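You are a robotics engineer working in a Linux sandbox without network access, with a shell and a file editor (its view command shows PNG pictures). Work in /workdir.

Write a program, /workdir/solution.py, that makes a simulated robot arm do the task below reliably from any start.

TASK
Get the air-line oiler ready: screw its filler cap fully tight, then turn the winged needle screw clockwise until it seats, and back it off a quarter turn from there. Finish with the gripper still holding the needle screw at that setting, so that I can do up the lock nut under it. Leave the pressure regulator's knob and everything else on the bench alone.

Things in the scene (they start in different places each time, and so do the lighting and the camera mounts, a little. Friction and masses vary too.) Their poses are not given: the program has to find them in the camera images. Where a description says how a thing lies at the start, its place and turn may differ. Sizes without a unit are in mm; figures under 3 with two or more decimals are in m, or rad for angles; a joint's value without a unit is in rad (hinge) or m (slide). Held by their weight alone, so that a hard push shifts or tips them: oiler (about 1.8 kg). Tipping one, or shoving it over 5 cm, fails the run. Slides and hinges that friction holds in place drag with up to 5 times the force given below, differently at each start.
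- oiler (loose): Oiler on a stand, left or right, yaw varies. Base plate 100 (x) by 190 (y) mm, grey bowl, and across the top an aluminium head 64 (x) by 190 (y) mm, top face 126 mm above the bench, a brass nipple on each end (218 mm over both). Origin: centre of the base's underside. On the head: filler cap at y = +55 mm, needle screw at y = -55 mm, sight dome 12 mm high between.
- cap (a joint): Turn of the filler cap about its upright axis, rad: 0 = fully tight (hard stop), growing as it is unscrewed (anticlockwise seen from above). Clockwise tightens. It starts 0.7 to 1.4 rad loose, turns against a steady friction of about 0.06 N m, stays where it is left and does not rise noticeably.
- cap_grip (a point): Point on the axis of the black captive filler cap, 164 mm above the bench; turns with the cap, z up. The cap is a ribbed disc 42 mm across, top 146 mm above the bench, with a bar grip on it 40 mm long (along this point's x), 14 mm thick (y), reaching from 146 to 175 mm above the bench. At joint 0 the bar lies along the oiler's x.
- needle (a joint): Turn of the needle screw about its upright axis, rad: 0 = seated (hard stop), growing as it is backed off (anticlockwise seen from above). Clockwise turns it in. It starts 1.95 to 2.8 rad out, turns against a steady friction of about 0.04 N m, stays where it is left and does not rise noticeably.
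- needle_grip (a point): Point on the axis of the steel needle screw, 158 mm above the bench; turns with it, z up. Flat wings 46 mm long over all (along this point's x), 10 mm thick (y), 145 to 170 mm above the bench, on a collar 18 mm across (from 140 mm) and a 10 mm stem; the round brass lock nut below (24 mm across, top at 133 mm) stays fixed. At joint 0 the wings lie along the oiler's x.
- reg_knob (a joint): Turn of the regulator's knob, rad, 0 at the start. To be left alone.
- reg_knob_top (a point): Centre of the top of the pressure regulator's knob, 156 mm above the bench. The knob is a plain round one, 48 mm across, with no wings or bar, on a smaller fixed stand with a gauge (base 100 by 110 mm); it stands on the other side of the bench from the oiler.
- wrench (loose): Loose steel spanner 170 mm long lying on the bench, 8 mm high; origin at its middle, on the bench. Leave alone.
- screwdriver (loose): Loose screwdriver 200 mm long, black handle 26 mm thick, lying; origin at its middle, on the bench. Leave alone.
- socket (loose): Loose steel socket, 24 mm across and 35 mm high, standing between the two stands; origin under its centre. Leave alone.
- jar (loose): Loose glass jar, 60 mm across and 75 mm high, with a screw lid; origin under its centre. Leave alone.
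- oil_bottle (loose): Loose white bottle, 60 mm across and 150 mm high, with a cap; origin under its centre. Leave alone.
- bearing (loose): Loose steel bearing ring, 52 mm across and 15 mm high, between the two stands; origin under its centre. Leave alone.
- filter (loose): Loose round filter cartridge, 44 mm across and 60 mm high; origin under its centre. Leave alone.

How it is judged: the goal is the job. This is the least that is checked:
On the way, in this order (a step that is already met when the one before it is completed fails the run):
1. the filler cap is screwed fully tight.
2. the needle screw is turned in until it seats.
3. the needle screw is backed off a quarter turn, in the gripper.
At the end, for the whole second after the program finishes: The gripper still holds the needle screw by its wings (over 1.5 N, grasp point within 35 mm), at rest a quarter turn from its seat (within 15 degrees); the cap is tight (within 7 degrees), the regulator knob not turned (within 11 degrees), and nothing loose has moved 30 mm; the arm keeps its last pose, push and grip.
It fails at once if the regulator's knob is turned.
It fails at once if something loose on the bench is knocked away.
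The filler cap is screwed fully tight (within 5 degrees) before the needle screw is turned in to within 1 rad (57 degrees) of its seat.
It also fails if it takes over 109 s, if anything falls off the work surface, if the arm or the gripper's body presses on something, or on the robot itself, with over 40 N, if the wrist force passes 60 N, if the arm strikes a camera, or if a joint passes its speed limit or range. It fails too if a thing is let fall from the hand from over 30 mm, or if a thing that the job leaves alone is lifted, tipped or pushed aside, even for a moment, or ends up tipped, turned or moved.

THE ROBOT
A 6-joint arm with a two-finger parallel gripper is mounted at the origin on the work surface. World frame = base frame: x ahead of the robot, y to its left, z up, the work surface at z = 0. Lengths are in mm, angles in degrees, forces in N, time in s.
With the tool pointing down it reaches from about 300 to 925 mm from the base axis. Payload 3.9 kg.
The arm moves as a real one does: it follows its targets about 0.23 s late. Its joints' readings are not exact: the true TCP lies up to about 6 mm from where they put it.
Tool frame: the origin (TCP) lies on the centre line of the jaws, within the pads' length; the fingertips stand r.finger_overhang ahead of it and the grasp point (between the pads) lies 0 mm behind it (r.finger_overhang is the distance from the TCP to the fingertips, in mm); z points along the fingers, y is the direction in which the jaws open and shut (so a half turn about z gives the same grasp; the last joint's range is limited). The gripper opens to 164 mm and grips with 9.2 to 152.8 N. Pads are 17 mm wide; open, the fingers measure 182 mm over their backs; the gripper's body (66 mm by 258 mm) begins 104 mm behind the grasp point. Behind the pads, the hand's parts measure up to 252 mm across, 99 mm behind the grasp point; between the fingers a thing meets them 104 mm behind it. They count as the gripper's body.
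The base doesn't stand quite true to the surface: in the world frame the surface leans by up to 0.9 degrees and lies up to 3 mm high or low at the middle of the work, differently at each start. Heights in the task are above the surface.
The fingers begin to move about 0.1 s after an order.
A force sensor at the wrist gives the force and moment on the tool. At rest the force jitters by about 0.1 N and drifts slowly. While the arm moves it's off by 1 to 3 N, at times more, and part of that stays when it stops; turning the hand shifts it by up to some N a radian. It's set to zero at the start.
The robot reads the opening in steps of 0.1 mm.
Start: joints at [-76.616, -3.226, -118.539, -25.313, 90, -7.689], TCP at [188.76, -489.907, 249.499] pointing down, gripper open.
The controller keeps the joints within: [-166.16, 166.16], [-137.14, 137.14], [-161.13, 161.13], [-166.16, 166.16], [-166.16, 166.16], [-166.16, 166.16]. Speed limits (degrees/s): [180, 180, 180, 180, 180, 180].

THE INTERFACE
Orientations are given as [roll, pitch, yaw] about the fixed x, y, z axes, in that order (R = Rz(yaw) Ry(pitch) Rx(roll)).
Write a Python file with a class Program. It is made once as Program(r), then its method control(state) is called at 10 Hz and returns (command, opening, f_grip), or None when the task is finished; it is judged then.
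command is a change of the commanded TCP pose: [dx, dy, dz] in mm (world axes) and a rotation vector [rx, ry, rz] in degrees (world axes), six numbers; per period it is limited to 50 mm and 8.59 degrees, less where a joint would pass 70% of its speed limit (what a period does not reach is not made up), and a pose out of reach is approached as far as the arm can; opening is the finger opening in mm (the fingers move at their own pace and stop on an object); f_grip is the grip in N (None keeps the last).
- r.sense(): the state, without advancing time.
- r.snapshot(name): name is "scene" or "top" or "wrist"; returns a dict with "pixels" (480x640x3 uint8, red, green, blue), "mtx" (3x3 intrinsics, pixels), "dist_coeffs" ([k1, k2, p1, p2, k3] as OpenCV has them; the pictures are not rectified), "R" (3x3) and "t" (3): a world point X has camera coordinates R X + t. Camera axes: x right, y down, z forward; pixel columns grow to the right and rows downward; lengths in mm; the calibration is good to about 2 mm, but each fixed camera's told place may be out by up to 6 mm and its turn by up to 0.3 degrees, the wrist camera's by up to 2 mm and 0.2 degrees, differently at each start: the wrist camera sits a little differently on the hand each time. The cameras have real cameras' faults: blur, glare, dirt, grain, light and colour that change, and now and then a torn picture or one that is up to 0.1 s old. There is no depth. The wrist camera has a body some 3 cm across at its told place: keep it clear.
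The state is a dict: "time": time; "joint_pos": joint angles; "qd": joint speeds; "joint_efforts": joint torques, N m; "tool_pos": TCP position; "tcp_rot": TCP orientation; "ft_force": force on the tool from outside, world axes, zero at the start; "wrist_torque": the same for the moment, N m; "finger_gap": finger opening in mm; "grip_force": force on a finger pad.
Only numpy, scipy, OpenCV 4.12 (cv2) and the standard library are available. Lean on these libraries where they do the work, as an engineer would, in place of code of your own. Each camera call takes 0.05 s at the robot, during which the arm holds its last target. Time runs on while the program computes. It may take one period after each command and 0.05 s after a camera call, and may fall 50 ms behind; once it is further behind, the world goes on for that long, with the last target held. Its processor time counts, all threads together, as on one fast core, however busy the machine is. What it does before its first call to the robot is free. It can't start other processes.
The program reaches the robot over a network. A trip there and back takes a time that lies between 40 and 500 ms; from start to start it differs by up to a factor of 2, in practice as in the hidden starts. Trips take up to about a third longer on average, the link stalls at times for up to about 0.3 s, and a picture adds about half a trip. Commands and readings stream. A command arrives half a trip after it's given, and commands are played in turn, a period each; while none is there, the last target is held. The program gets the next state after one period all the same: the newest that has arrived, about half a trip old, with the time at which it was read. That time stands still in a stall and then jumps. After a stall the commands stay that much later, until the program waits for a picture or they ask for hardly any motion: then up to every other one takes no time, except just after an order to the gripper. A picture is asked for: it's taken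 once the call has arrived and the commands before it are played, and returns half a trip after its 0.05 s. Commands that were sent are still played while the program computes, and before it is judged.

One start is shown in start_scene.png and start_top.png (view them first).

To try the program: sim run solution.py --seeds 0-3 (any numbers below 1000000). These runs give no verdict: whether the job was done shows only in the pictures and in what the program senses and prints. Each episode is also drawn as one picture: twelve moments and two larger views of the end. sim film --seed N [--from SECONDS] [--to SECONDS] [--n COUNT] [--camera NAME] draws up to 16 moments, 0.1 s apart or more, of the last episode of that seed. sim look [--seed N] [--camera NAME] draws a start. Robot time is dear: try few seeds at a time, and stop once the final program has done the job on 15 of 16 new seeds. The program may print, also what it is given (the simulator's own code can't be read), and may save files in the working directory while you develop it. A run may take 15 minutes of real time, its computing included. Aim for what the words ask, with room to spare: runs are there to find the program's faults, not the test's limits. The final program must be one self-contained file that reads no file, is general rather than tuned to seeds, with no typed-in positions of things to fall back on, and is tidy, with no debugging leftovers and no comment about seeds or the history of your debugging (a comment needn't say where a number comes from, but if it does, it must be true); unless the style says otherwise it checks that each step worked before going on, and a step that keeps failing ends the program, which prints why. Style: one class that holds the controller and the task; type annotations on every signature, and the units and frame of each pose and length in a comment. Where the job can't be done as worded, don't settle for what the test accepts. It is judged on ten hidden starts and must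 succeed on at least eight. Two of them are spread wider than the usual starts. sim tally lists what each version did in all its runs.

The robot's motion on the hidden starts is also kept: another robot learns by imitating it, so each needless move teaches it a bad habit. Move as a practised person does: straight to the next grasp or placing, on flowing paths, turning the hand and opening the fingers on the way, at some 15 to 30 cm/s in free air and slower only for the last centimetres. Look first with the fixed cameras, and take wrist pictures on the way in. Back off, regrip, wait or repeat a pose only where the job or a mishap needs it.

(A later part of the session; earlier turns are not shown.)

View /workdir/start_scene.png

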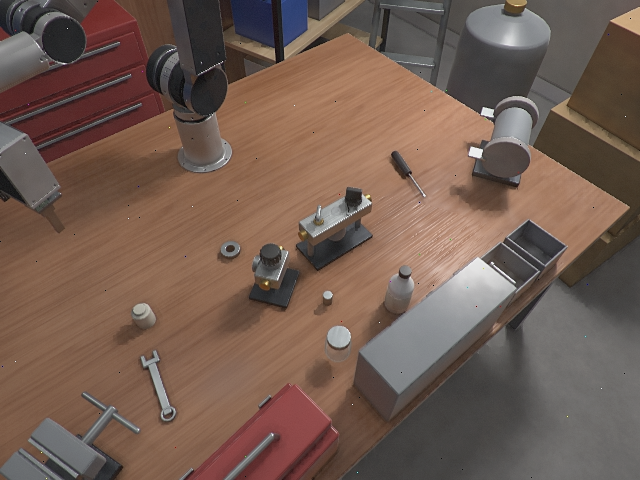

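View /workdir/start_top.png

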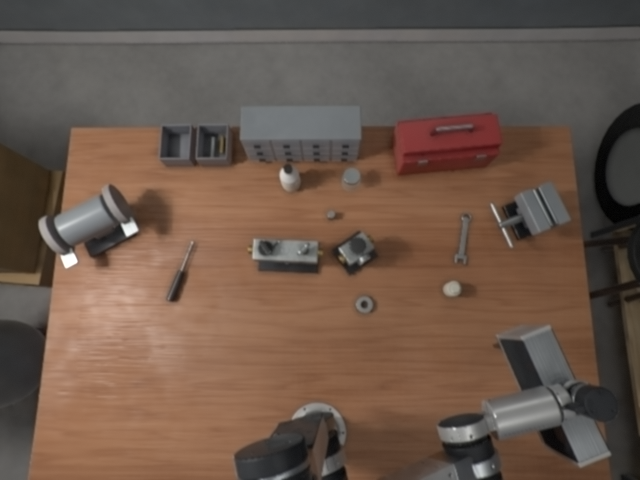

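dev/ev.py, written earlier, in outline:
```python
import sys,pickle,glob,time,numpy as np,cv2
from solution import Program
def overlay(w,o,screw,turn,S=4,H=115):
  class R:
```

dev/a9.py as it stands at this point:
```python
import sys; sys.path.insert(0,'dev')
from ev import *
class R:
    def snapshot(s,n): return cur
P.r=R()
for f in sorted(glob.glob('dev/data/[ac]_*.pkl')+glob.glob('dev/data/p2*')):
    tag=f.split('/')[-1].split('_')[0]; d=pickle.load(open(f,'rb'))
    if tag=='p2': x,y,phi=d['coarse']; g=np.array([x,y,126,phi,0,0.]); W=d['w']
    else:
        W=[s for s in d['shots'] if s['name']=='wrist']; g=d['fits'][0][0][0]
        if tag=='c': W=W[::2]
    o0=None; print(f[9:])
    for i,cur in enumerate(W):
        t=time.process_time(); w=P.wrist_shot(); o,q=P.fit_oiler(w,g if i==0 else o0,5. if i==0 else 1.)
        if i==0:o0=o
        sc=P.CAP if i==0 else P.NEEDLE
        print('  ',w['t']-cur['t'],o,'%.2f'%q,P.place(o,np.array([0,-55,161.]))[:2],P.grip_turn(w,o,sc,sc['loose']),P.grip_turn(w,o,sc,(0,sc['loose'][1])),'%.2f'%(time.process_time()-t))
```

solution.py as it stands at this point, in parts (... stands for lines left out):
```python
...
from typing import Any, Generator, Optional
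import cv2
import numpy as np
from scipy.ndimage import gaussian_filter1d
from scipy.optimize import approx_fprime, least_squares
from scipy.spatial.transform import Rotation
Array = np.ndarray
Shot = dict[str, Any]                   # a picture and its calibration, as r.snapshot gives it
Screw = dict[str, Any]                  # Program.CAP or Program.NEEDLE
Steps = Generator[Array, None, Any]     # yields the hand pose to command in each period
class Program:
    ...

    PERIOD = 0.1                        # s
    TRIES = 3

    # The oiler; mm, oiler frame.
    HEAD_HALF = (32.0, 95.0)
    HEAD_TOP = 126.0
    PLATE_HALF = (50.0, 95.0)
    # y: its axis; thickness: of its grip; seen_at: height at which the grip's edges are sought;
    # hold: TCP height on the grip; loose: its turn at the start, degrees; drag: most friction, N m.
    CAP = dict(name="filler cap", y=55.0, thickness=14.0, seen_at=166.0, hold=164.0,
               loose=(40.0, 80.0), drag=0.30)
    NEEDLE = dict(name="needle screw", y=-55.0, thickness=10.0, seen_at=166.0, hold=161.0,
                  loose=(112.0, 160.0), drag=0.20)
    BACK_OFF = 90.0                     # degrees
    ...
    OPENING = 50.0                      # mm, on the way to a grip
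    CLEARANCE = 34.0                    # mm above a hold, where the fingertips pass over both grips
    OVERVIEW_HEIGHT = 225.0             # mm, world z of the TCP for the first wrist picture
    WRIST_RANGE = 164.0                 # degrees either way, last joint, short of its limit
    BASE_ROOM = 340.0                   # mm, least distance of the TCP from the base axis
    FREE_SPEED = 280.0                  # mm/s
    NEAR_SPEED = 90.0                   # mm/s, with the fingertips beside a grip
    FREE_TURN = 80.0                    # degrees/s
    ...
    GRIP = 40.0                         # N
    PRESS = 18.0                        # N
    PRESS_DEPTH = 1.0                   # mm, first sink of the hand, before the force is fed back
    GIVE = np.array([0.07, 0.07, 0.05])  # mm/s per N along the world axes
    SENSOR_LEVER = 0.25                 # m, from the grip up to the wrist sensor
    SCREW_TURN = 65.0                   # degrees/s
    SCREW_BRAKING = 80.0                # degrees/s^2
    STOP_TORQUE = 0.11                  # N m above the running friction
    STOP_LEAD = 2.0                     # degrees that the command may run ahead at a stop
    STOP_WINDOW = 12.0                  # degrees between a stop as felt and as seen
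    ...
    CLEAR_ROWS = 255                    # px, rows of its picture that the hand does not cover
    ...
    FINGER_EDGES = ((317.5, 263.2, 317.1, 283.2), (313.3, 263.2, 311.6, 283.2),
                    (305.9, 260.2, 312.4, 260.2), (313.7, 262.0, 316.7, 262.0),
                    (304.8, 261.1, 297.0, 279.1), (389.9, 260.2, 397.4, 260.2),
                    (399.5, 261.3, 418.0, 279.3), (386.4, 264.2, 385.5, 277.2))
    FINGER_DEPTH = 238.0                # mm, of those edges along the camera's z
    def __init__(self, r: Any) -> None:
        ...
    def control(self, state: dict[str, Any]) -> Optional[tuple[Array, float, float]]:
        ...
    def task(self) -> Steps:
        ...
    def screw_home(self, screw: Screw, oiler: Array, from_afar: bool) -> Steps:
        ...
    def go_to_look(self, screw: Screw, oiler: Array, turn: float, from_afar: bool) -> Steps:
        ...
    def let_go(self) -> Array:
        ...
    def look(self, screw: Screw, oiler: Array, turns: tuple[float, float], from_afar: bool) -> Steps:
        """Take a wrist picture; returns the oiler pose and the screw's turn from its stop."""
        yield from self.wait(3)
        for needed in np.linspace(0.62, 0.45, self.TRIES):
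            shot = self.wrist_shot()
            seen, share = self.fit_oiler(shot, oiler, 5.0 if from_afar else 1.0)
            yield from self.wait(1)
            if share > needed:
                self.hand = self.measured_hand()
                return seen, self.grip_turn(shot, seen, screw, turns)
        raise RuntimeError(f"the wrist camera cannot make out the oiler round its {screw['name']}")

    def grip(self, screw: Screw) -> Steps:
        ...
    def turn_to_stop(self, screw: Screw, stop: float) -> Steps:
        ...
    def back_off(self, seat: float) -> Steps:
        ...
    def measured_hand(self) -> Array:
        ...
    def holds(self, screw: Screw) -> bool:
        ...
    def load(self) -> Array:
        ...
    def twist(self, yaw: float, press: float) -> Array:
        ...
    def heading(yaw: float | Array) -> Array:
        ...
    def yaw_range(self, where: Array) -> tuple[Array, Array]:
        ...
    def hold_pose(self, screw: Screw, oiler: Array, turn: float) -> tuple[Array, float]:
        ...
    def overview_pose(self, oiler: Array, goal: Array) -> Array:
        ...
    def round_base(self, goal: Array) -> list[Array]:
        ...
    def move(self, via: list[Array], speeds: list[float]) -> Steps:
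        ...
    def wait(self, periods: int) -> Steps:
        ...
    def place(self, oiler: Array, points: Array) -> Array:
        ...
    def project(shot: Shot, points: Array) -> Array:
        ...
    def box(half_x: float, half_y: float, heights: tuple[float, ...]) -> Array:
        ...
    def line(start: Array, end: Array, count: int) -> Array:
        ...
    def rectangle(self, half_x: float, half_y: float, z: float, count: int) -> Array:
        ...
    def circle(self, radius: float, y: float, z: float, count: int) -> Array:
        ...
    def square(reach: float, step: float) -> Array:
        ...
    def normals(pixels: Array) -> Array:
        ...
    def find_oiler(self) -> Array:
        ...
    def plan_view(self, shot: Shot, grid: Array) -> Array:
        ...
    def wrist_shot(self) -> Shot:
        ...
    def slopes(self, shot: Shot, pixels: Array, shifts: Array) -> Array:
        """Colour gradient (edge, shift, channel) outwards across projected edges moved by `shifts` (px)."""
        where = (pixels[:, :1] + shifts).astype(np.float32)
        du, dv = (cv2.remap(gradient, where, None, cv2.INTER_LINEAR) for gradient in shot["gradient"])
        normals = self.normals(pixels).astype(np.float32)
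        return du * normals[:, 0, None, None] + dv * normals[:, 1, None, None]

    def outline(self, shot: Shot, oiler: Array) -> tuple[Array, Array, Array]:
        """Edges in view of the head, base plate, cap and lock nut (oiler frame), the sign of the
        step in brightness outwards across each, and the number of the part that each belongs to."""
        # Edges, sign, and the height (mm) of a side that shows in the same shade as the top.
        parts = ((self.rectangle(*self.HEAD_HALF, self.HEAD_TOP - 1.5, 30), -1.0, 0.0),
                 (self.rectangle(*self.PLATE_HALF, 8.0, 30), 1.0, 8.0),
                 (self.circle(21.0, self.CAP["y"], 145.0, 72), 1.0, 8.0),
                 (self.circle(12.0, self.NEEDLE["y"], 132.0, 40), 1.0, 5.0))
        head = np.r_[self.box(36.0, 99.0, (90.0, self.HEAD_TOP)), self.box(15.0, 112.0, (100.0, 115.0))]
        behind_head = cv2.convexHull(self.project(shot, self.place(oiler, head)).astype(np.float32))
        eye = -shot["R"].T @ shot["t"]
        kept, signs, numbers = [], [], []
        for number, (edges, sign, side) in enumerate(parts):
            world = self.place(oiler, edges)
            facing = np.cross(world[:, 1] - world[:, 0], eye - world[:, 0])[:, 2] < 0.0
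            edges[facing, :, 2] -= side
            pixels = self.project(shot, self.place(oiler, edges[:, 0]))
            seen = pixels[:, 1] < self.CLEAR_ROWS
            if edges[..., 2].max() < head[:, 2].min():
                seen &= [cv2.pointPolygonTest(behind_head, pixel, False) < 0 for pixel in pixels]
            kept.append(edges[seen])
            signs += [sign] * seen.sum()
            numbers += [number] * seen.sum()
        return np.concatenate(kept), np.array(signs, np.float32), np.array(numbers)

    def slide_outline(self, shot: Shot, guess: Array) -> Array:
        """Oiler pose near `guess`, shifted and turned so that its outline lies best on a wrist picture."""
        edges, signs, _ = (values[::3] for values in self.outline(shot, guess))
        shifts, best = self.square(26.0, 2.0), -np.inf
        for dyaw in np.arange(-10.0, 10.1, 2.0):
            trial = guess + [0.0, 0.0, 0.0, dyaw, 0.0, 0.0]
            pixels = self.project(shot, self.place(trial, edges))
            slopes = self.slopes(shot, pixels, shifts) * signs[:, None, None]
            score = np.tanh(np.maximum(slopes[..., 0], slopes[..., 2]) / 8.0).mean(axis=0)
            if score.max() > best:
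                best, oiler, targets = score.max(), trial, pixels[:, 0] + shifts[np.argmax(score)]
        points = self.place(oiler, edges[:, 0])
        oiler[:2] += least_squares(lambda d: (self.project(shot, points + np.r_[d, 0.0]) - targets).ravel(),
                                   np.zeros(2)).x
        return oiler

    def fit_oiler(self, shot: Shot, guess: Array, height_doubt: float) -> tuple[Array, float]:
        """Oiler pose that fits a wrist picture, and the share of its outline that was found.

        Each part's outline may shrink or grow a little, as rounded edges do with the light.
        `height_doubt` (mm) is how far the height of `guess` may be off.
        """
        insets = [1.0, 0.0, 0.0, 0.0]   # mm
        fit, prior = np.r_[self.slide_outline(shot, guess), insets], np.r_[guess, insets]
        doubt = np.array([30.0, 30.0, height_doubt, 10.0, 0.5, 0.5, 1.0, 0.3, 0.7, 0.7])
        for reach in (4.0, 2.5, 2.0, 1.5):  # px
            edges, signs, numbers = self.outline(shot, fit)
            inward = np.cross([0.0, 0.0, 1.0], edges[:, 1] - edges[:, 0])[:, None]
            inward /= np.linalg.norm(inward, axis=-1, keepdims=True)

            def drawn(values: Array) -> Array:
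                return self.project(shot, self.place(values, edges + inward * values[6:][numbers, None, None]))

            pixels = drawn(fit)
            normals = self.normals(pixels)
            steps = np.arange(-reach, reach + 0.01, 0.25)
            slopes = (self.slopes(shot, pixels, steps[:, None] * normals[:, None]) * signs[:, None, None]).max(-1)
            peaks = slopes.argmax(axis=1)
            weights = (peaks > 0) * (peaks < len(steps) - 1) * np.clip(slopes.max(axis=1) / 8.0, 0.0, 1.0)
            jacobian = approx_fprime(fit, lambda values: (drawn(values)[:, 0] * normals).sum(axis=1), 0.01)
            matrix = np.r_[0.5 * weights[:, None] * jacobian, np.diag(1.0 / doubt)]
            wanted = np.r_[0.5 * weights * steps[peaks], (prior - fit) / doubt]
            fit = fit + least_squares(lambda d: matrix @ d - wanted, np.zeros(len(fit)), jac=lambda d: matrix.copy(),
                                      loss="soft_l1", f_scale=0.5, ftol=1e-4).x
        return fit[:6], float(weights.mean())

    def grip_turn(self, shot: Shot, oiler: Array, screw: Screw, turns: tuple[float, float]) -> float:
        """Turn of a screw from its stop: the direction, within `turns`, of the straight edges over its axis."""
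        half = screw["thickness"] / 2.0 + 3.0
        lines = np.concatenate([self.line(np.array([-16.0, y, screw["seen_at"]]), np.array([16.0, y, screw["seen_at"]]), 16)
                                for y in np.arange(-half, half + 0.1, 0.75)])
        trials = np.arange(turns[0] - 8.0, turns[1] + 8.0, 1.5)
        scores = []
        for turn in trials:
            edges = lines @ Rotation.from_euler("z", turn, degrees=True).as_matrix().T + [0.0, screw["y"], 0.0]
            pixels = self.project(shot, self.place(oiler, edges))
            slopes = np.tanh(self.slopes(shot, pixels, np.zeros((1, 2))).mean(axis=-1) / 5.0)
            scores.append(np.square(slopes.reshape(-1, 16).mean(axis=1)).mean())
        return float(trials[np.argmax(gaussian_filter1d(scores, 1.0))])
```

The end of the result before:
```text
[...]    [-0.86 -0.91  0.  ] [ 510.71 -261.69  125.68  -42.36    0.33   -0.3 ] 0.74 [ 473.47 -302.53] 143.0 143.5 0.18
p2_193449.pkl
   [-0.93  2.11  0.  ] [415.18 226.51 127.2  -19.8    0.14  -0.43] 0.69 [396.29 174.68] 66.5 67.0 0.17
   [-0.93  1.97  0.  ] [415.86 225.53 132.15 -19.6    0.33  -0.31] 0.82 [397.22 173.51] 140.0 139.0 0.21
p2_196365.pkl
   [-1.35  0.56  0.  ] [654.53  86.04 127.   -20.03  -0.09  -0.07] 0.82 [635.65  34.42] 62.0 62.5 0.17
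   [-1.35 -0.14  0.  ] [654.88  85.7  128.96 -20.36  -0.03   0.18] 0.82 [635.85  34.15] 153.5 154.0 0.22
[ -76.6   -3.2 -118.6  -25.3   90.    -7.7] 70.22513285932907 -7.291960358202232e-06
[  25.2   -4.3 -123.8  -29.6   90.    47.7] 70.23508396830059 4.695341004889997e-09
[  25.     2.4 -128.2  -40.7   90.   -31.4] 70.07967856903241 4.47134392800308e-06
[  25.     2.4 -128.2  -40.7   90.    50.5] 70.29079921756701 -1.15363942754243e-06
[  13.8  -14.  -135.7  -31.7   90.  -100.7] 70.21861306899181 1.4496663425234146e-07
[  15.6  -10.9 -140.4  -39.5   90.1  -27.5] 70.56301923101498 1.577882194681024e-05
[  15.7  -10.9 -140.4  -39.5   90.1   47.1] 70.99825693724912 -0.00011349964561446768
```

```bash
cd /workdir; cat > dev/a10.py <<'E'
import sys; sys.path.insert(0,'dev')
from ev import *
class R:
    def snapshot(s,n): return cur
P.r=R(); out=[]
for k,j in(('195714',2),('193346',2),('193580',2),('195714',6)):
    d=pickle.load(open('dev/data/c_%s.pkl'%k,'rb')); W=[s for s in d['shots'] if s['name']=='wrist']; cur=W[0]
    o0,_=P.fit_oiler(P.wrist_shot(),d['fits'][0][0][0],5.); cur=W[j]; w=P.wrist_shot(); print(o0,P.slide_outline(w,o0)); o,q=P.fit_oiler(w,o0,1.); print(o)
    out.append(overlay(w,o,P.NEEDLE,P.grip_turn(w,o,P.NEEDLE,(112,160)),5,90))
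cv2.imwrite('dev/v.png',np.vstack([np.hstack(out[:2]),np.hstack(out[2:])]))
E
python3 dev/a10.py
```

View /workdir/dev/v.png

```text
[581.96 188.78 128.37 -27.07   0.39   0.21] [585.67 190.04 128.37 -29.07   0.39   0.21]
[584.97 189.56 128.34 -27.63   0.36   1.27]
Traceback (most recent call last):
  File "/workdir/dev/a10.py", line 9, in <module>
    out.append(overlay(w,o,P.NEEDLE,P.grip_turn(w,o,P.NEEDLE,(112,160)),5,90))
               ~~~~~~~^^^^^^^^^^^^^^^^^^^^^^^^^^^^^^^^^^^^^^^^^^^^^^^^^^^^^^^
  File "/workdir/dev/ev.py", line 10, in overlay
    b=P.rectangle(*screw['half'],screw['top']-1,10)[:,0]; a=np.radians(turn); b=b@np.array([[np.cos(a),np.sin(a),0],[-np.sin(a),np.cos(a),0],[0,0,1]])+[0,screw['y'],0]
                   ~~~~~^^^^^^^^
KeyError: 'half'
```

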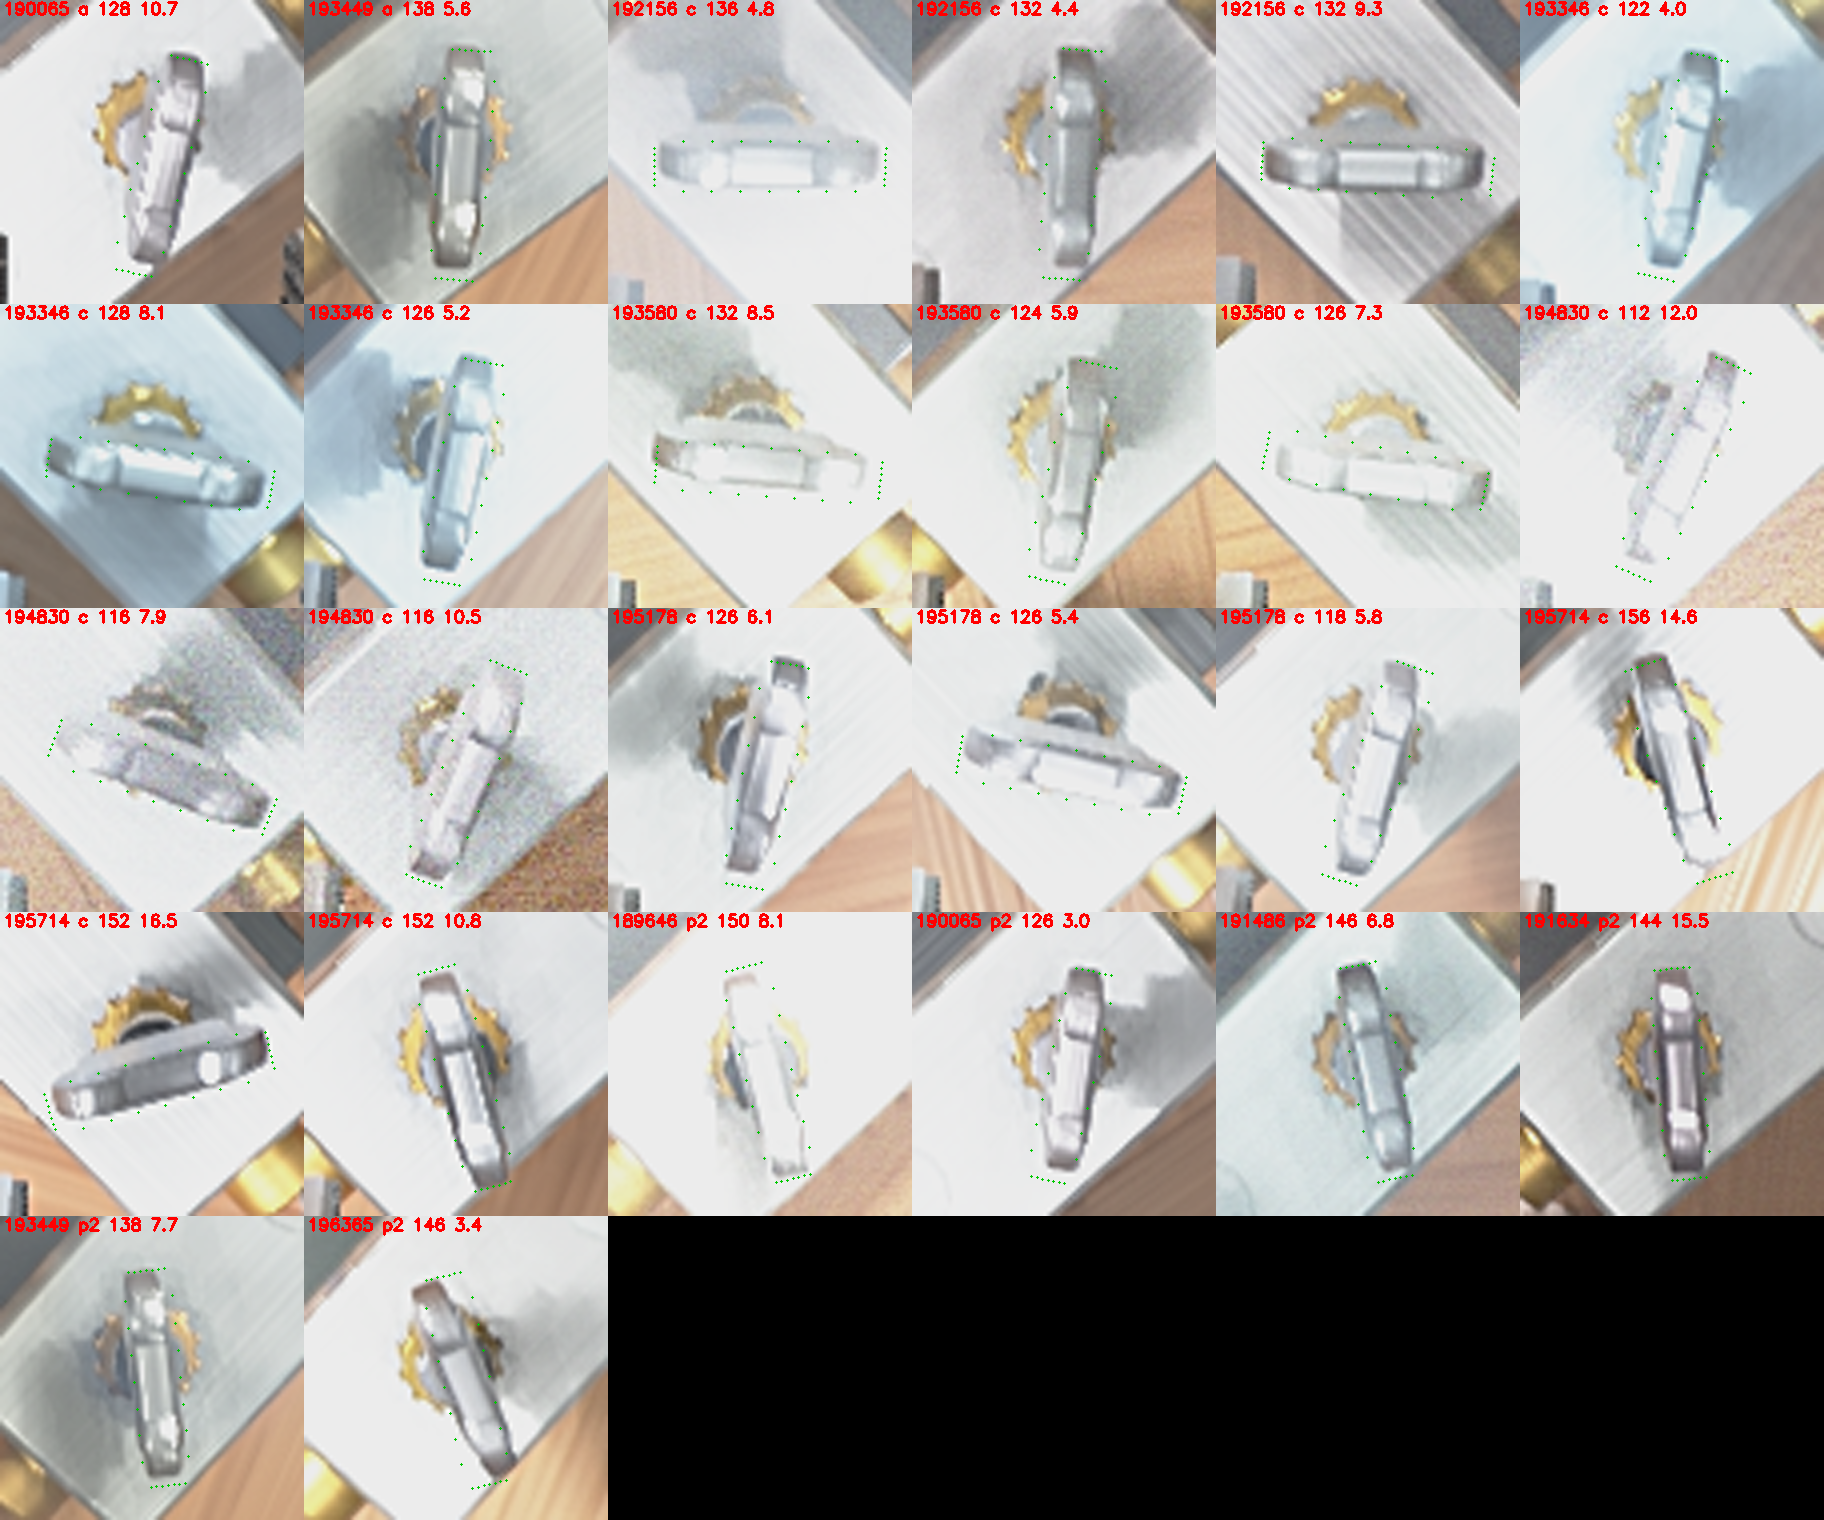

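```bash
cd /workdir; sed -i "s/P.rectangle(\*screw\['half'\],screw\['top'\]-1,10)/P.rectangle(*((20,7,174) if screw['y']>0 else (22,5,166)),10)/" dev/ev.py; python3 dev/a10.py
```

View /workdir/dev/v.png

```text
[581.96 188.78 128.37 -27.07   0.39   0.21] [585.67 190.04 128.37 -29.07   0.39   0.21]
[584.97 189.56 128.34 -27.63   0.36   1.27]
[ 621.36 -191.03  128.47  -14.31    0.55   -0.44] [ 622.4  -192.67  128.47  -16.31    0.55   -0.44]
[ 623.29 -191.95  128.43  -15.74   -0.03   -0.21]
[559.02 156.97 125.1  -58.97   0.09  -1.05] [559.02 156.97 125.1  -58.97   0.09  -1.05]
[559.87 156.12 128.41 -59.33   0.28  -1.18]
[581.96 188.78 128.37 -27.07   0.39   0.21] [583.7  189.38 128.37 -27.07   0.39   0.21]
[582.86 188.49 128.27 -27.69  -0.8   -0.01]
```

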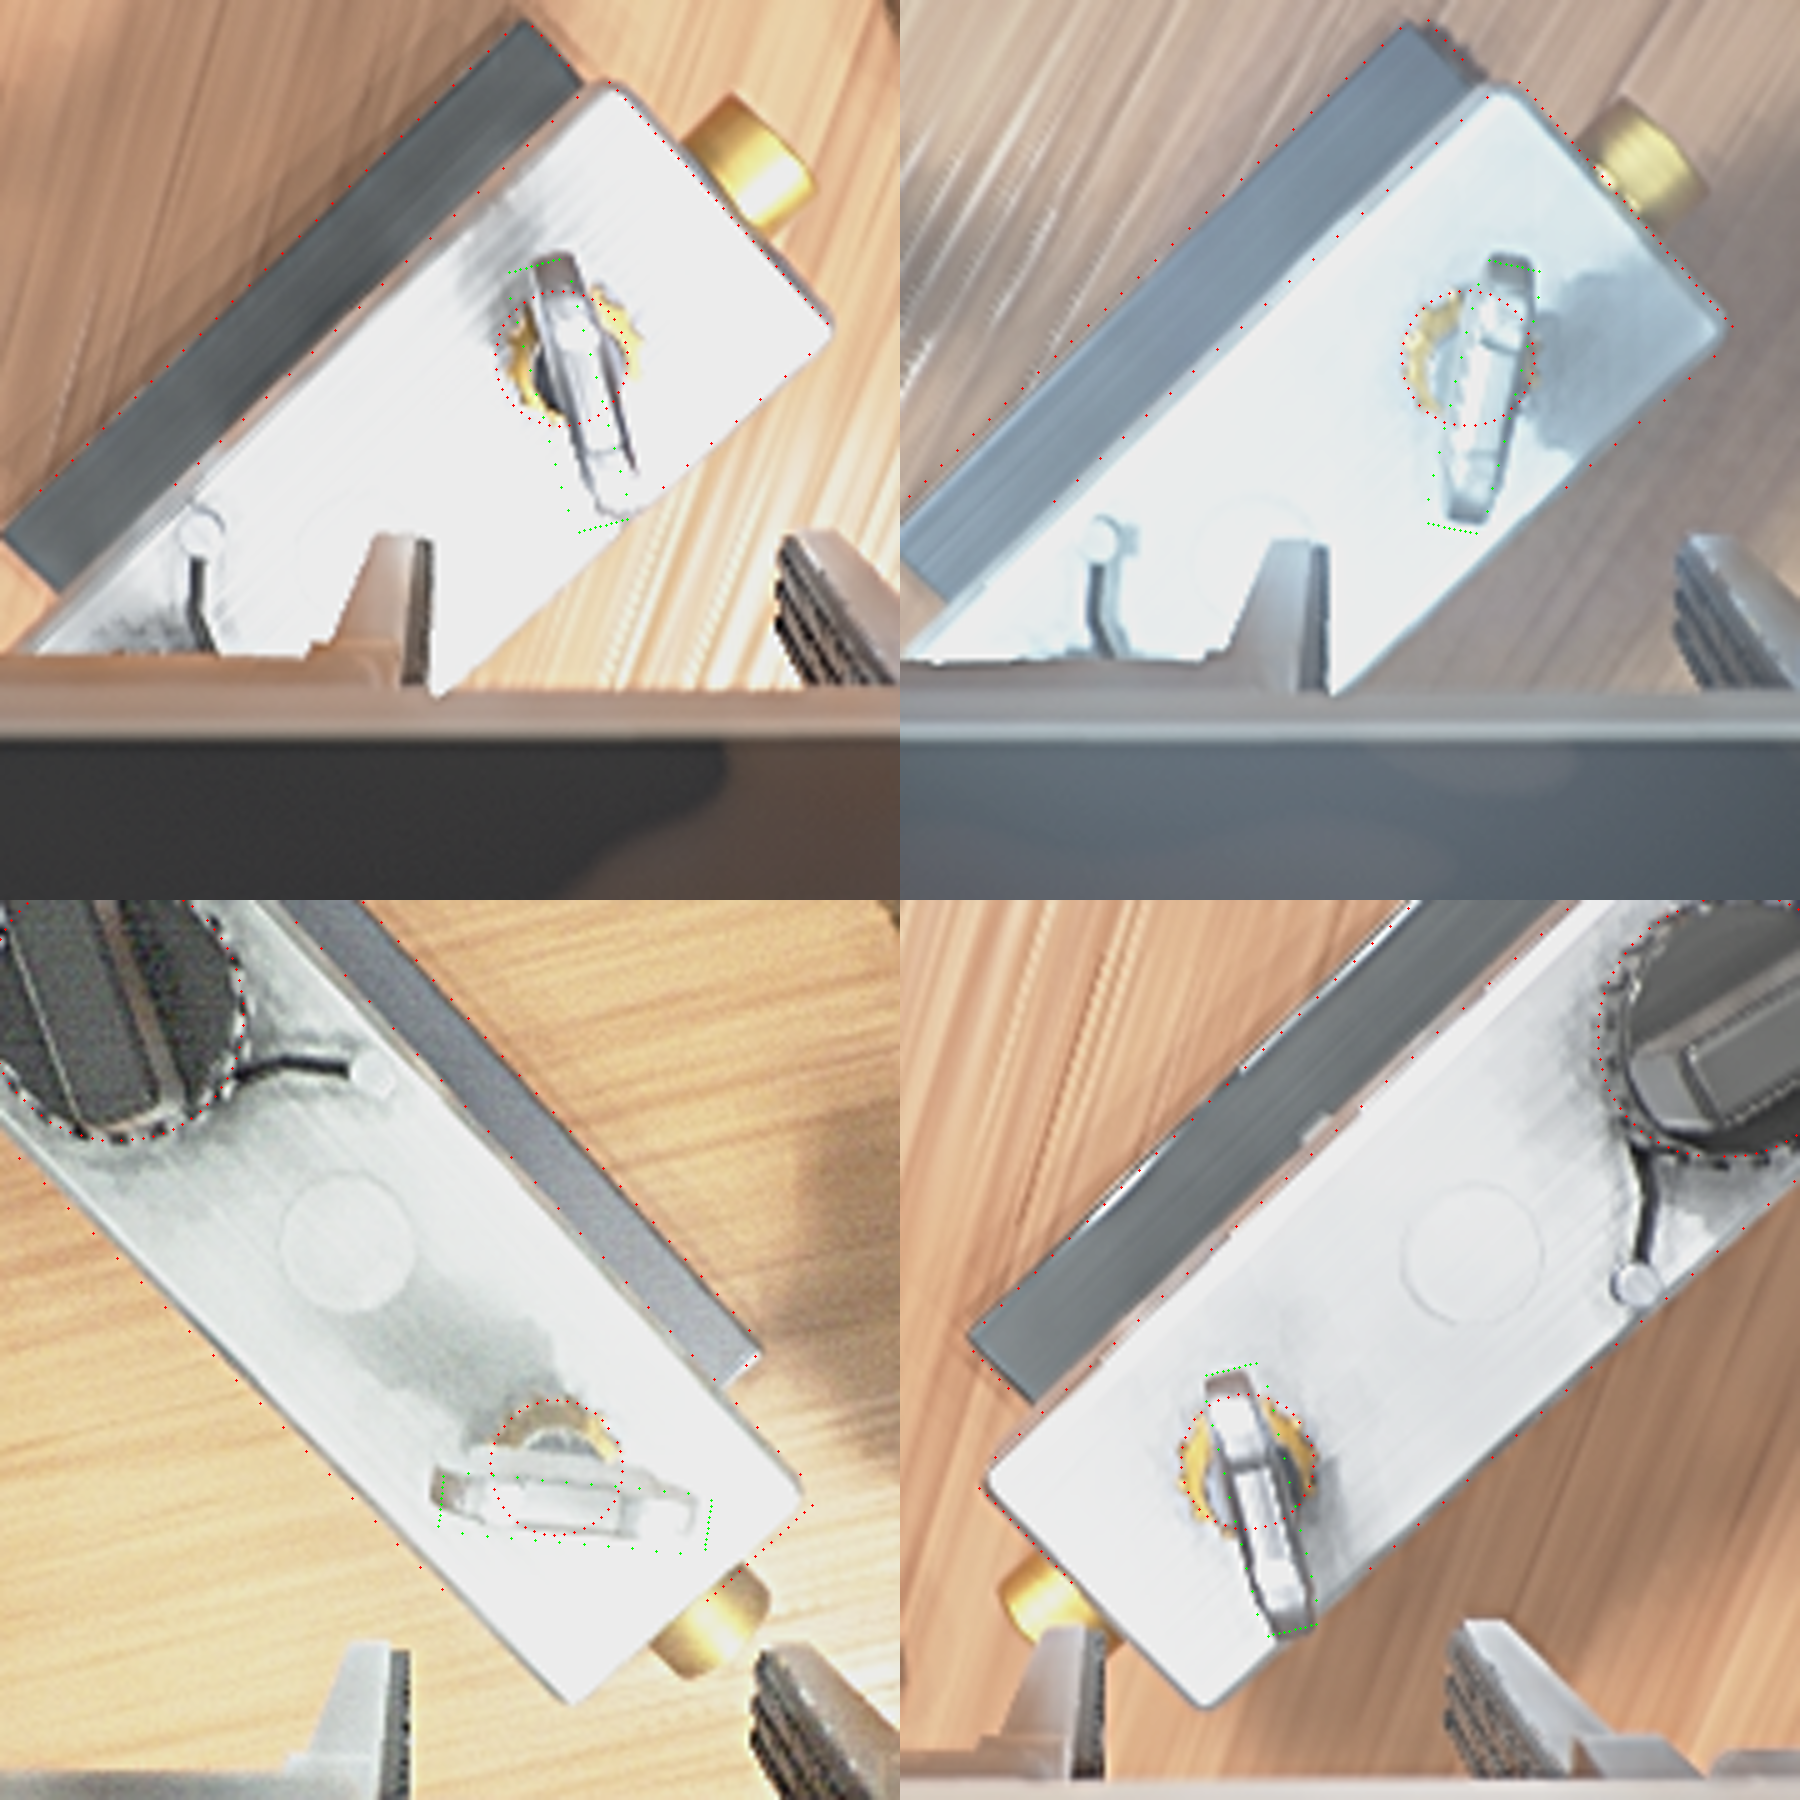

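```bash
cd /workdir; python3 - <<'E'
s=open('solution.py').read()
a=s.index('    def outline('); b=s.index('    def grip_turn(')
s=s[:a]+'''    def outline(self, shot: Shot, oiler: Array) -> tuple[Array, Array, Array]:
        """The oiler's edges in view (oiler frame), the change in red, green and blue expected
        outwards across each, and the number of the part that each belongs to."""
        # For each part: edges, colour change, and their world-up shift (mm) where the side faces
        # the camera and where it does not (None: hidden).
        parts = ((self.rectangle(*self.HEAD_HALF, self.HEAD_TOP, 30), (-0.1, -0.2, -0.7), -1.0, -2.0),
                 (self.rectangle(*self.HEAD_HALF, self.HEAD_FOOT, 20), (-0.5, -0.2, 0.0), 0.0, None),
                 (self.rectangle(*self.PLATE_HALF, self.PLATE_TOP, 30), (1.0, 0.2, -0.5), -self.PLATE_TOP, 0.0),
                 (self.circle(21.0, self.CAP["y"], 145.0, 90), (0.3, 0.3, 0.4), -8.0, 0.0),
                 (self.circle(12.0, self.NEEDLE["y"], 132.0, 90), (-0.8, 0.0, 0.9), -4.0, 0.0))
        head = np.r_[self.box(34.0, 97.0, (self.HEAD_FOOT, self.HEAD_TOP)), self.box(15.0, 112.0, (100.0, 115.0))]
        behind_head = cv2.convexHull(self.project(shot, self.place(oiler, head)).astype(np.float32))
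        eye = -shot["R"].T @ shot["t"]
        kept, colours, numbers = [], [], []
        for number, (edges, colour, near_shift, far_shift) in enumerate(parts):
            world = self.place(oiler, edges)
            along = world[:, 1] - world[:, 0]
            facing = np.cross(eye - world[:, 0], along)[:, 2] / np.linalg.norm(along, axis=1) > 0.0
            edges[..., 2] += np.where(facing, near_shift, far_shift or 0.0)[:, None]
            pixels = self.project(shot, self.place(oiler, edges[:, 0]))
            seen = (pixels[:, 1] < self.CLEAR_ROWS) & (facing | (far_shift is not None))
            if edges[..., 2].max() <= self.PLATE_TOP:
                seen &= [cv2.pointPolygonTest(behind_head, pixel, False) < 0 for pixel in pixels]
            kept.append(edges[seen])
            colours += [colour] * seen.sum()
            numbers += [number] * seen.sum()
        return np.concatenate(kept), np.array(colours, np.float32), np.array(numbers)

    def slide_outline(self, shot: Shot, oiler: Array, reach: float, step: float, thin: int) -> Array:
        """The oiler pose shifted by up to `reach` px and turned by up to half as many degrees,
        in steps of `step` of either, so that every `thin`th edge lies best on a wrist picture."""
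        edges, colours, _ = (values[::thin] for values in self.outline(shot, oiler))
        shifts, best = self.square(reach, step), -np.inf
        for dyaw in np.arange(-reach / 2.0, reach / 2.0 + 0.01, step):
            trial = oiler + [0.0, 0.0, 0.0, dyaw, 0.0, 0.0]
            pixels = self.project(shot, self.place(trial, edges))
            score = np.tanh((self.slopes(shot, pixels, shifts) @ colours[..., None])[..., 0] / 8.0).mean(axis=0)
            if score.max() > best:
                best, turned, targets = score.max(), trial, pixels[:, 0] + shifts[np.argmax(score)]
        points = self.place(turned, edges[:, 0])
        turned[:2] += least_squares(lambda d: (self.project(shot, points + np.r_[d, 0.0]) - targets).ravel(),
                                    np.zeros(2)).x
        return turned

    def fit_oiler(self, shot: Shot, guess: Array, rough: bool) -> tuple[Array, float]:
        """Oiler pose that fits a wrist picture, and the share of its outline that was found.

        Each part's outline may shrink or grow a little, as rounded edges do with the light. Unless
        `guess` is rough, its height and lean are mostly kept.
        """
        oiler = self.slide_outline(shot, guess, 24.0, 2.0, 4)
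        oiler = self.slide_outline(shot, oiler, 4.5, 0.75, 1)
        insets = np.array(self.INSETS)   # mm
        fit, prior = np.r_[oiler, insets], np.r_[guess, insets]
        doubt = np.r_[30.0, 30.0, 5.0 if rough else 1.0, 10.0, [0.5 if rough else 0.25] * 2, 0.7, 0.7, 0.3, 0.5, 0.5]
        for reach in (3.5, 3.0, 2.5, 2.0, 1.5, 1.5):  # px
            edges, colours, numbers = self.outline(shot, fit)
            inward = np.cross([0.0, 0.0, 1.0], edges[:, 1] - edges[:, 0])[:, None]
            inward /= np.linalg.norm(inward, axis=-1, keepdims=True)

            def drawn(values: Array) -> Array:
                return self.project(shot, self.place(values, edges + inward * values[6:][numbers, None, None]))

            pixels = drawn(fit)
            normals = self.normals(pixels)
            steps = np.arange(-reach, reach + 0.01, 0.25)
            slopes = (self.slopes(shot, pixels, steps[:, None] * normals[:, None]) @ colours[..., None])[..., 0]
            peaks = slopes.argmax(axis=1)
            found = (peaks > 0) * (peaks < len(steps) - 1) * np.clip(slopes.max(axis=1) / 8.0, 0.0, 1.0)
            weights = 0.5 * found / np.hypot(1.0, 2.0 * steps[peaks] / reach)
            jacobian = approx_fprime(fit, lambda values: (drawn(values)[:, 0] * normals).sum(axis=1), 0.01)
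            fit = fit + np.linalg.lstsq(np.r_[weights[:, None] * jacobian, np.diag(1.0 / doubt)],
                                        np.r_[weights * steps[peaks], (prior - fit) / doubt])[0]
        self.dbg = fit[6:]
        return fit[:6], float(found.mean())

'''+s[b:]
s=s.replace("    PLATE_HALF = (50.0, 95.0)\n","    HEAD_FOOT = 92.0\n    PLATE_HALF = (50.0, 95.0)\n    PLATE_TOP = 8.0\n    INSETS = (1.0, 0.0, 0.0, 0.0, 0.0)\n")
s=s.replace("oiler, 5.0 if from_afar else 1.0)","oiler, from_afar)")
open('solution.py','w').write(s)
E
cat > dev/a11.py <<'E'
import sys; sys.path.insert(0,'dev')
from ev import *
from scipy.spatial.transform import Rotation as Ro
class R:
    def snapshot(s,n): return cur
P.r=R(); D=[]
for f in sorted(glob.glob('dev/data/c_*.pkl')+glob.glob('dev/data/p2*')):
    tag=f.split('/')[-1].split('_')[0]; d=pickle.load(open(f,'rb'))
    if tag=='p2': x,y,phi=d['coarse']; g=np.array([x,y,126,phi,0,0.]); W=d['w']
    else: W=[s for s in d['shots'] if s['name']=='wrist'][::2]; g=d['fits'][0][0][0]
    ws=[]
    for cur in W: ws.append(P.wrist_shot())
    D.append((tag,f[-10:-4],g,ws))
def run(verbose=False,n=1):
    rng=np.random.default_rng(0); A=[];b=[];Y=[];I=[];Z=[];Q=[];k=0
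    for tag,name,g,ws in D:
      for rep in range(n):
        o0=None; ps=[];Rs=[];ys=[]
        for i,w in enumerate(ws):
            j=np.r_[rng.uniform(-3,3,2),0,rng.uniform(-2,2),0,0]
            o,q=P.fit_oiler(w,(g if i==0 else o0)+j,i==0)
            if i==0:o0=o; Z.append(o[2])
            p=P.place(o,np.array([0,-55,161.]))[:2]; ps.append(p); ys.append(o[3]); I.append(P.dbg); Q.append(q)
            Rs.append(Ro.from_euler('xyz',w['state']['tcp_rot'],degrees=True).as_matrix()[:2,:2])
            if verbose and rep==0: print(name,o,p,'%.2f'%q,P.dbg)
        if tag=='c':
            A.append(np.vstack(Rs-np.mean(Rs,0))); b.append((ps-np.mean(ps,0)).ravel())
        Y+=list(ys-np.mean(ys))
    A=np.vstack(A);b=np.concatenate(b); x=np.linalg.lstsq(A,b)[0]; r=b-A@x
    print('bias',x,'rms %.2f max %.2f yaw %.2f/%.2f z %.1f q %.2f/%.2f'%(r.std(),abs(r).max(),np.std(Y),np.abs(Y).max(),np.mean(Z),np.mean(Q),np.min(Q)),np.mean(I,0),np.std(I,0))
if __name__=='__main__':
    t=time.process_time(); run(True,1); print((time.process_time()-t)/36)
    for hf in (84,88,96): P.HEAD_FOOT=hf; print(hf,end=' '); run()
    P.HEAD_FOOT=92
    for pt in (6,10,12): P.PLATE_TOP=pt; print(pt,end=' '); run()
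E
python3 dev/a11.py
```

```text
192156 [ 639.63 -110.12  131.17   38.3    -0.2     0.26] [ 673.87 -153.16] 0.73 [ 2.13 -0.   -0.06  0.11  0.17]
192156 [ 639.95 -111.22  131.03   38.2    -0.22    0.35] [ 674.18 -154.31] 0.59 [ 2.12 -0.06 -0.04  0.   -0.07]
192156 [ 640.09 -110.37  130.99   38.11   -0.21    0.24] [ 674.18 -153.52] 0.79 [ 1.89 -0.02 -0.02  0.   -0.06]
192156 [ 639.42 -109.83  131.54   38.21   -0.21    0.21] [ 673.57 -152.92] 0.74 [ 2.17 -0.   -0.02  0.07  0.24]
193346 [ 621.59 -190.88  129.39  -14.34    0.36   -0.28] [ 607.8  -244.39] 0.81 [ 1.37 -0.12 -0.07 -0.32  0.03]
193346 [ 621.19 -191.56  129.37  -14.      0.35   -0.37] [ 607.66 -245.14] 0.71 [ 1.46 -0.12 -0.04  0.    0.09]
193346 [ 621.79 -191.92  129.37  -14.61    0.38   -0.38] [ 607.69 -245.38] 0.71 [ 0.93 -0.   -0.04 -0.29  0.31]
193346 [ 622.12 -191.83  129.5   -14.45    0.43   -0.48] [ 608.11 -245.35] 0.72 [ 1.1  -0.2   0.11 -0.07 -0.2 ]
193580 [559.58 157.04 125.08 -59.03  -0.14  -0.24] [512.27 128.83] 0.74 [ 1.16 -0.35 -0.06 -0.05 -0.05]
193580 [560.67 156.9  125.32 -59.15  -0.23  -0.36] [513.23 128.84] 0.62 [ 1.87  0.   -0.05 -0.21  0.14]
193580 [560.84 156.04 124.89 -59.26  -0.2   -0.3 ] [513.38 128.05] 0.69 [ 1.71 -0.06  0.1  -0.07 -0.19]
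193580 [561.04 156.79 125.14 -59.46  -0.09  -0.3 ] [513.49 128.9 ] 0.64 [0.08 0.57 0.01 0.   0.05]
194830 [435.84 227.63 132.32  15.42   0.15   0.03] [450.48 174.53] 0.75 [ 0.92 -0.33 -0.03  0.1  -0.22]
194830 [436.78 227.6  132.33  15.     0.16   0.06] [451.06 174.38] 0.55 [ 0.92 -0.3   0.04  0.   -0.04]
194830 [436.05 227.5  132.7   15.03   0.16   0.03] [450.32 174.29] 0.63 [ 1.11  0.   -0.03 -0.01 -0.13]
194830 [437.19 227.32 132.81  15.07   0.12   0.09] [451.54 174.14] 0.65 [ 0.84 -0.12 -0.06 -0.32  0.  ]
195178 [535.56 248.96 128.5   31.23   0.13  -0.11] [564.01 201.86] 0.74 [ 1.16 -0.42 -0.05  0.29 -0.01]
195178 [535.8  249.06 128.49  30.71   0.16  -0.1 ] [563.83 201.68] 0.81 [ 1.31 -0.32  0.03  0.   -0.17]
195178 [536.   248.79 128.9   31.05   0.24  -0.24] [564.22 201.53] 0.69 [ 1.31  0.   -0.15 -0.09 -0.09]
195178 [536.27 249.38 128.44  30.86   0.18  -0.18] [564.37 202.06] 0.78 [ 1.26 -0.02  0.04 -0.32 -0.02]
195714 [582.27 188.58 128.46 -27.04   0.3    0.29] [557.44 139.41] 0.80 [ 1.33 -0.41  0.03  0.2  -0.05]
195714 [582.55 188.85 128.32 -27.57   0.36   0.31] [557.29 139.88] 0.82 [ 1.33 -0.32  0.06 -0.    0.03]
195714 [581.68 188.62 128.89 -27.25   0.31   0.23] [556.64 139.53] 0.72 [ 1.36 -0.   -0.06 -0.04  0.03]
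195714 [582.7  188.12 128.41 -27.51   0.22   0.32] [557.49 139.21] 0.68 [ 1.1   0.16 -0.03 -0.02 -0.07]
189646 [464.06 255.56 133.47  -7.74   0.18   0.1 ] [456.72 200.95] 0.76 [-0.02 -0.04 -0.1   0.21  0.  ]
189646 [464.27 254.05 134.01  -7.88   0.22   0.02] [456.74 199.43] 0.70 [ 0.45 -0.34  0.07  0.04  0.09]
190065 [ 507.59 -279.11  127.08    9.51   -0.2    -0.05] [ 516.64 -333.24] 0.61 [ 0.67  0.66 -0.06 -0.22  0.  ]
190065 [ 508.34 -277.83  127.11    6.57   -0.13   -0.26] [ 514.47 -332.39] 0.77 [ 1.86  0.17 -0.17  0.    0.27]
191486 [ 604.67 -266.3   130.45   41.21    0.04    0.04] [ 640.93 -307.7 ] 0.70 [ 1.13  0.05 -0.11 -0.18  0.  ]
191486 [ 604.89 -266.68  130.28   41.27    0.1     0.07] [ 641.21 -308.07] 0.80 [ 2.18  0.06 -0.04  0.    0.06]
191634 [ 510.17 -261.16  125.02  -42.62   -0.19    0.12] [ 472.99 -301.51] 0.83 [ 1.59  0.63 -0.13 -0.2   0.  ]
191634 [ 510.98 -261.54  125.02  -42.37   -0.15    0.11] [ 473.98 -302.09] 0.74 [ 1.79  0.1  -0.   -0.28 -0.04]
193449 [414.54 225.78 126.38 -20.02  -0.31  -0.34] [395.51 174.29] 0.69 [ 1.03  0.41 -0.06  0.02  0.  ]
193449 [416.16 226.18 127.4  -20.1   -0.14  -0.26] [397.1  174.61] 0.65 [ 0.91  0.19 -0.08 -0.33  0.01]
196365 [654.53  86.16 130.27 -19.97   0.03   0.13] [635.82  34.44] 0.82 [ 0.29  0.21 -0.08  0.09  0.  ]
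196365 [654.76  85.63 130.28 -20.26   0.04   0.15] [635.81  34.01] 0.78 [ 1.13 -0.12 -0.06 -0.01  0.05]
bias [-0.19 -0.01] rms 0.32 max 0.97 yaw 0.38/1.47 z 129.0 q 0.72/0.55 [ 1.25 -0.01 -0.03 -0.05  0.  ] [0.55 0.27 0.06 0.16 0.12]
0.13489166019444454
84 bias [-0.24  0.05] rms 0.32 max 0.95 yaw 0.39/1.49 z 128.9 q 0.72/0.56 [ 1.23  0.13 -0.04 -0.06 -0.  ] [0.54 0.21 0.06 0.15 0.12]
88 bias [-0.21  0.03] rms 0.32 max 0.97 yaw 0.38/1.48 z 128.9 q 0.72/0.55 [ 1.24  0.06 -0.04 -0.06  0.  ] [0.54 0.23 0.06 0.16 0.12]
96 bias [-0.18 -0.02] rms 0.31 max 0.97 yaw 0.38/1.49 z 129.0 q 0.72/0.56 [ 1.25 -0.09 -0.03 -0.05  0.  ] [0.54 0.29 0.07 0.15 0.12]
6 bias [-0.17 -0.  ] rms 0.32 max 0.95 yaw 0.42/1.63 z 129.0 q 0.72/0.55 [ 1.25 -0.02 -0.04 -0.06  0.01] [0.56 0.26 0.07 0.15 0.12]
10 bias [-0.22 -0.01] rms 0.31 max 0.93 yaw 0.37/1.40 z 128.8 q 0.72/0.56 [ 1.23 -0.02 -0.03 -0.06 -0.  ] [0.54 0.26 0.05 0.16 0.12]
12 bias [-0.24 -0.01] rms 0.31 max 0.89 yaw 0.37/1.40 z 128.4 q 0.72/0.56 [ 1.2  -0.02 -0.01 -0.07 -0.  ] [0.54 0.27 0.05 0.16 0.12]
```

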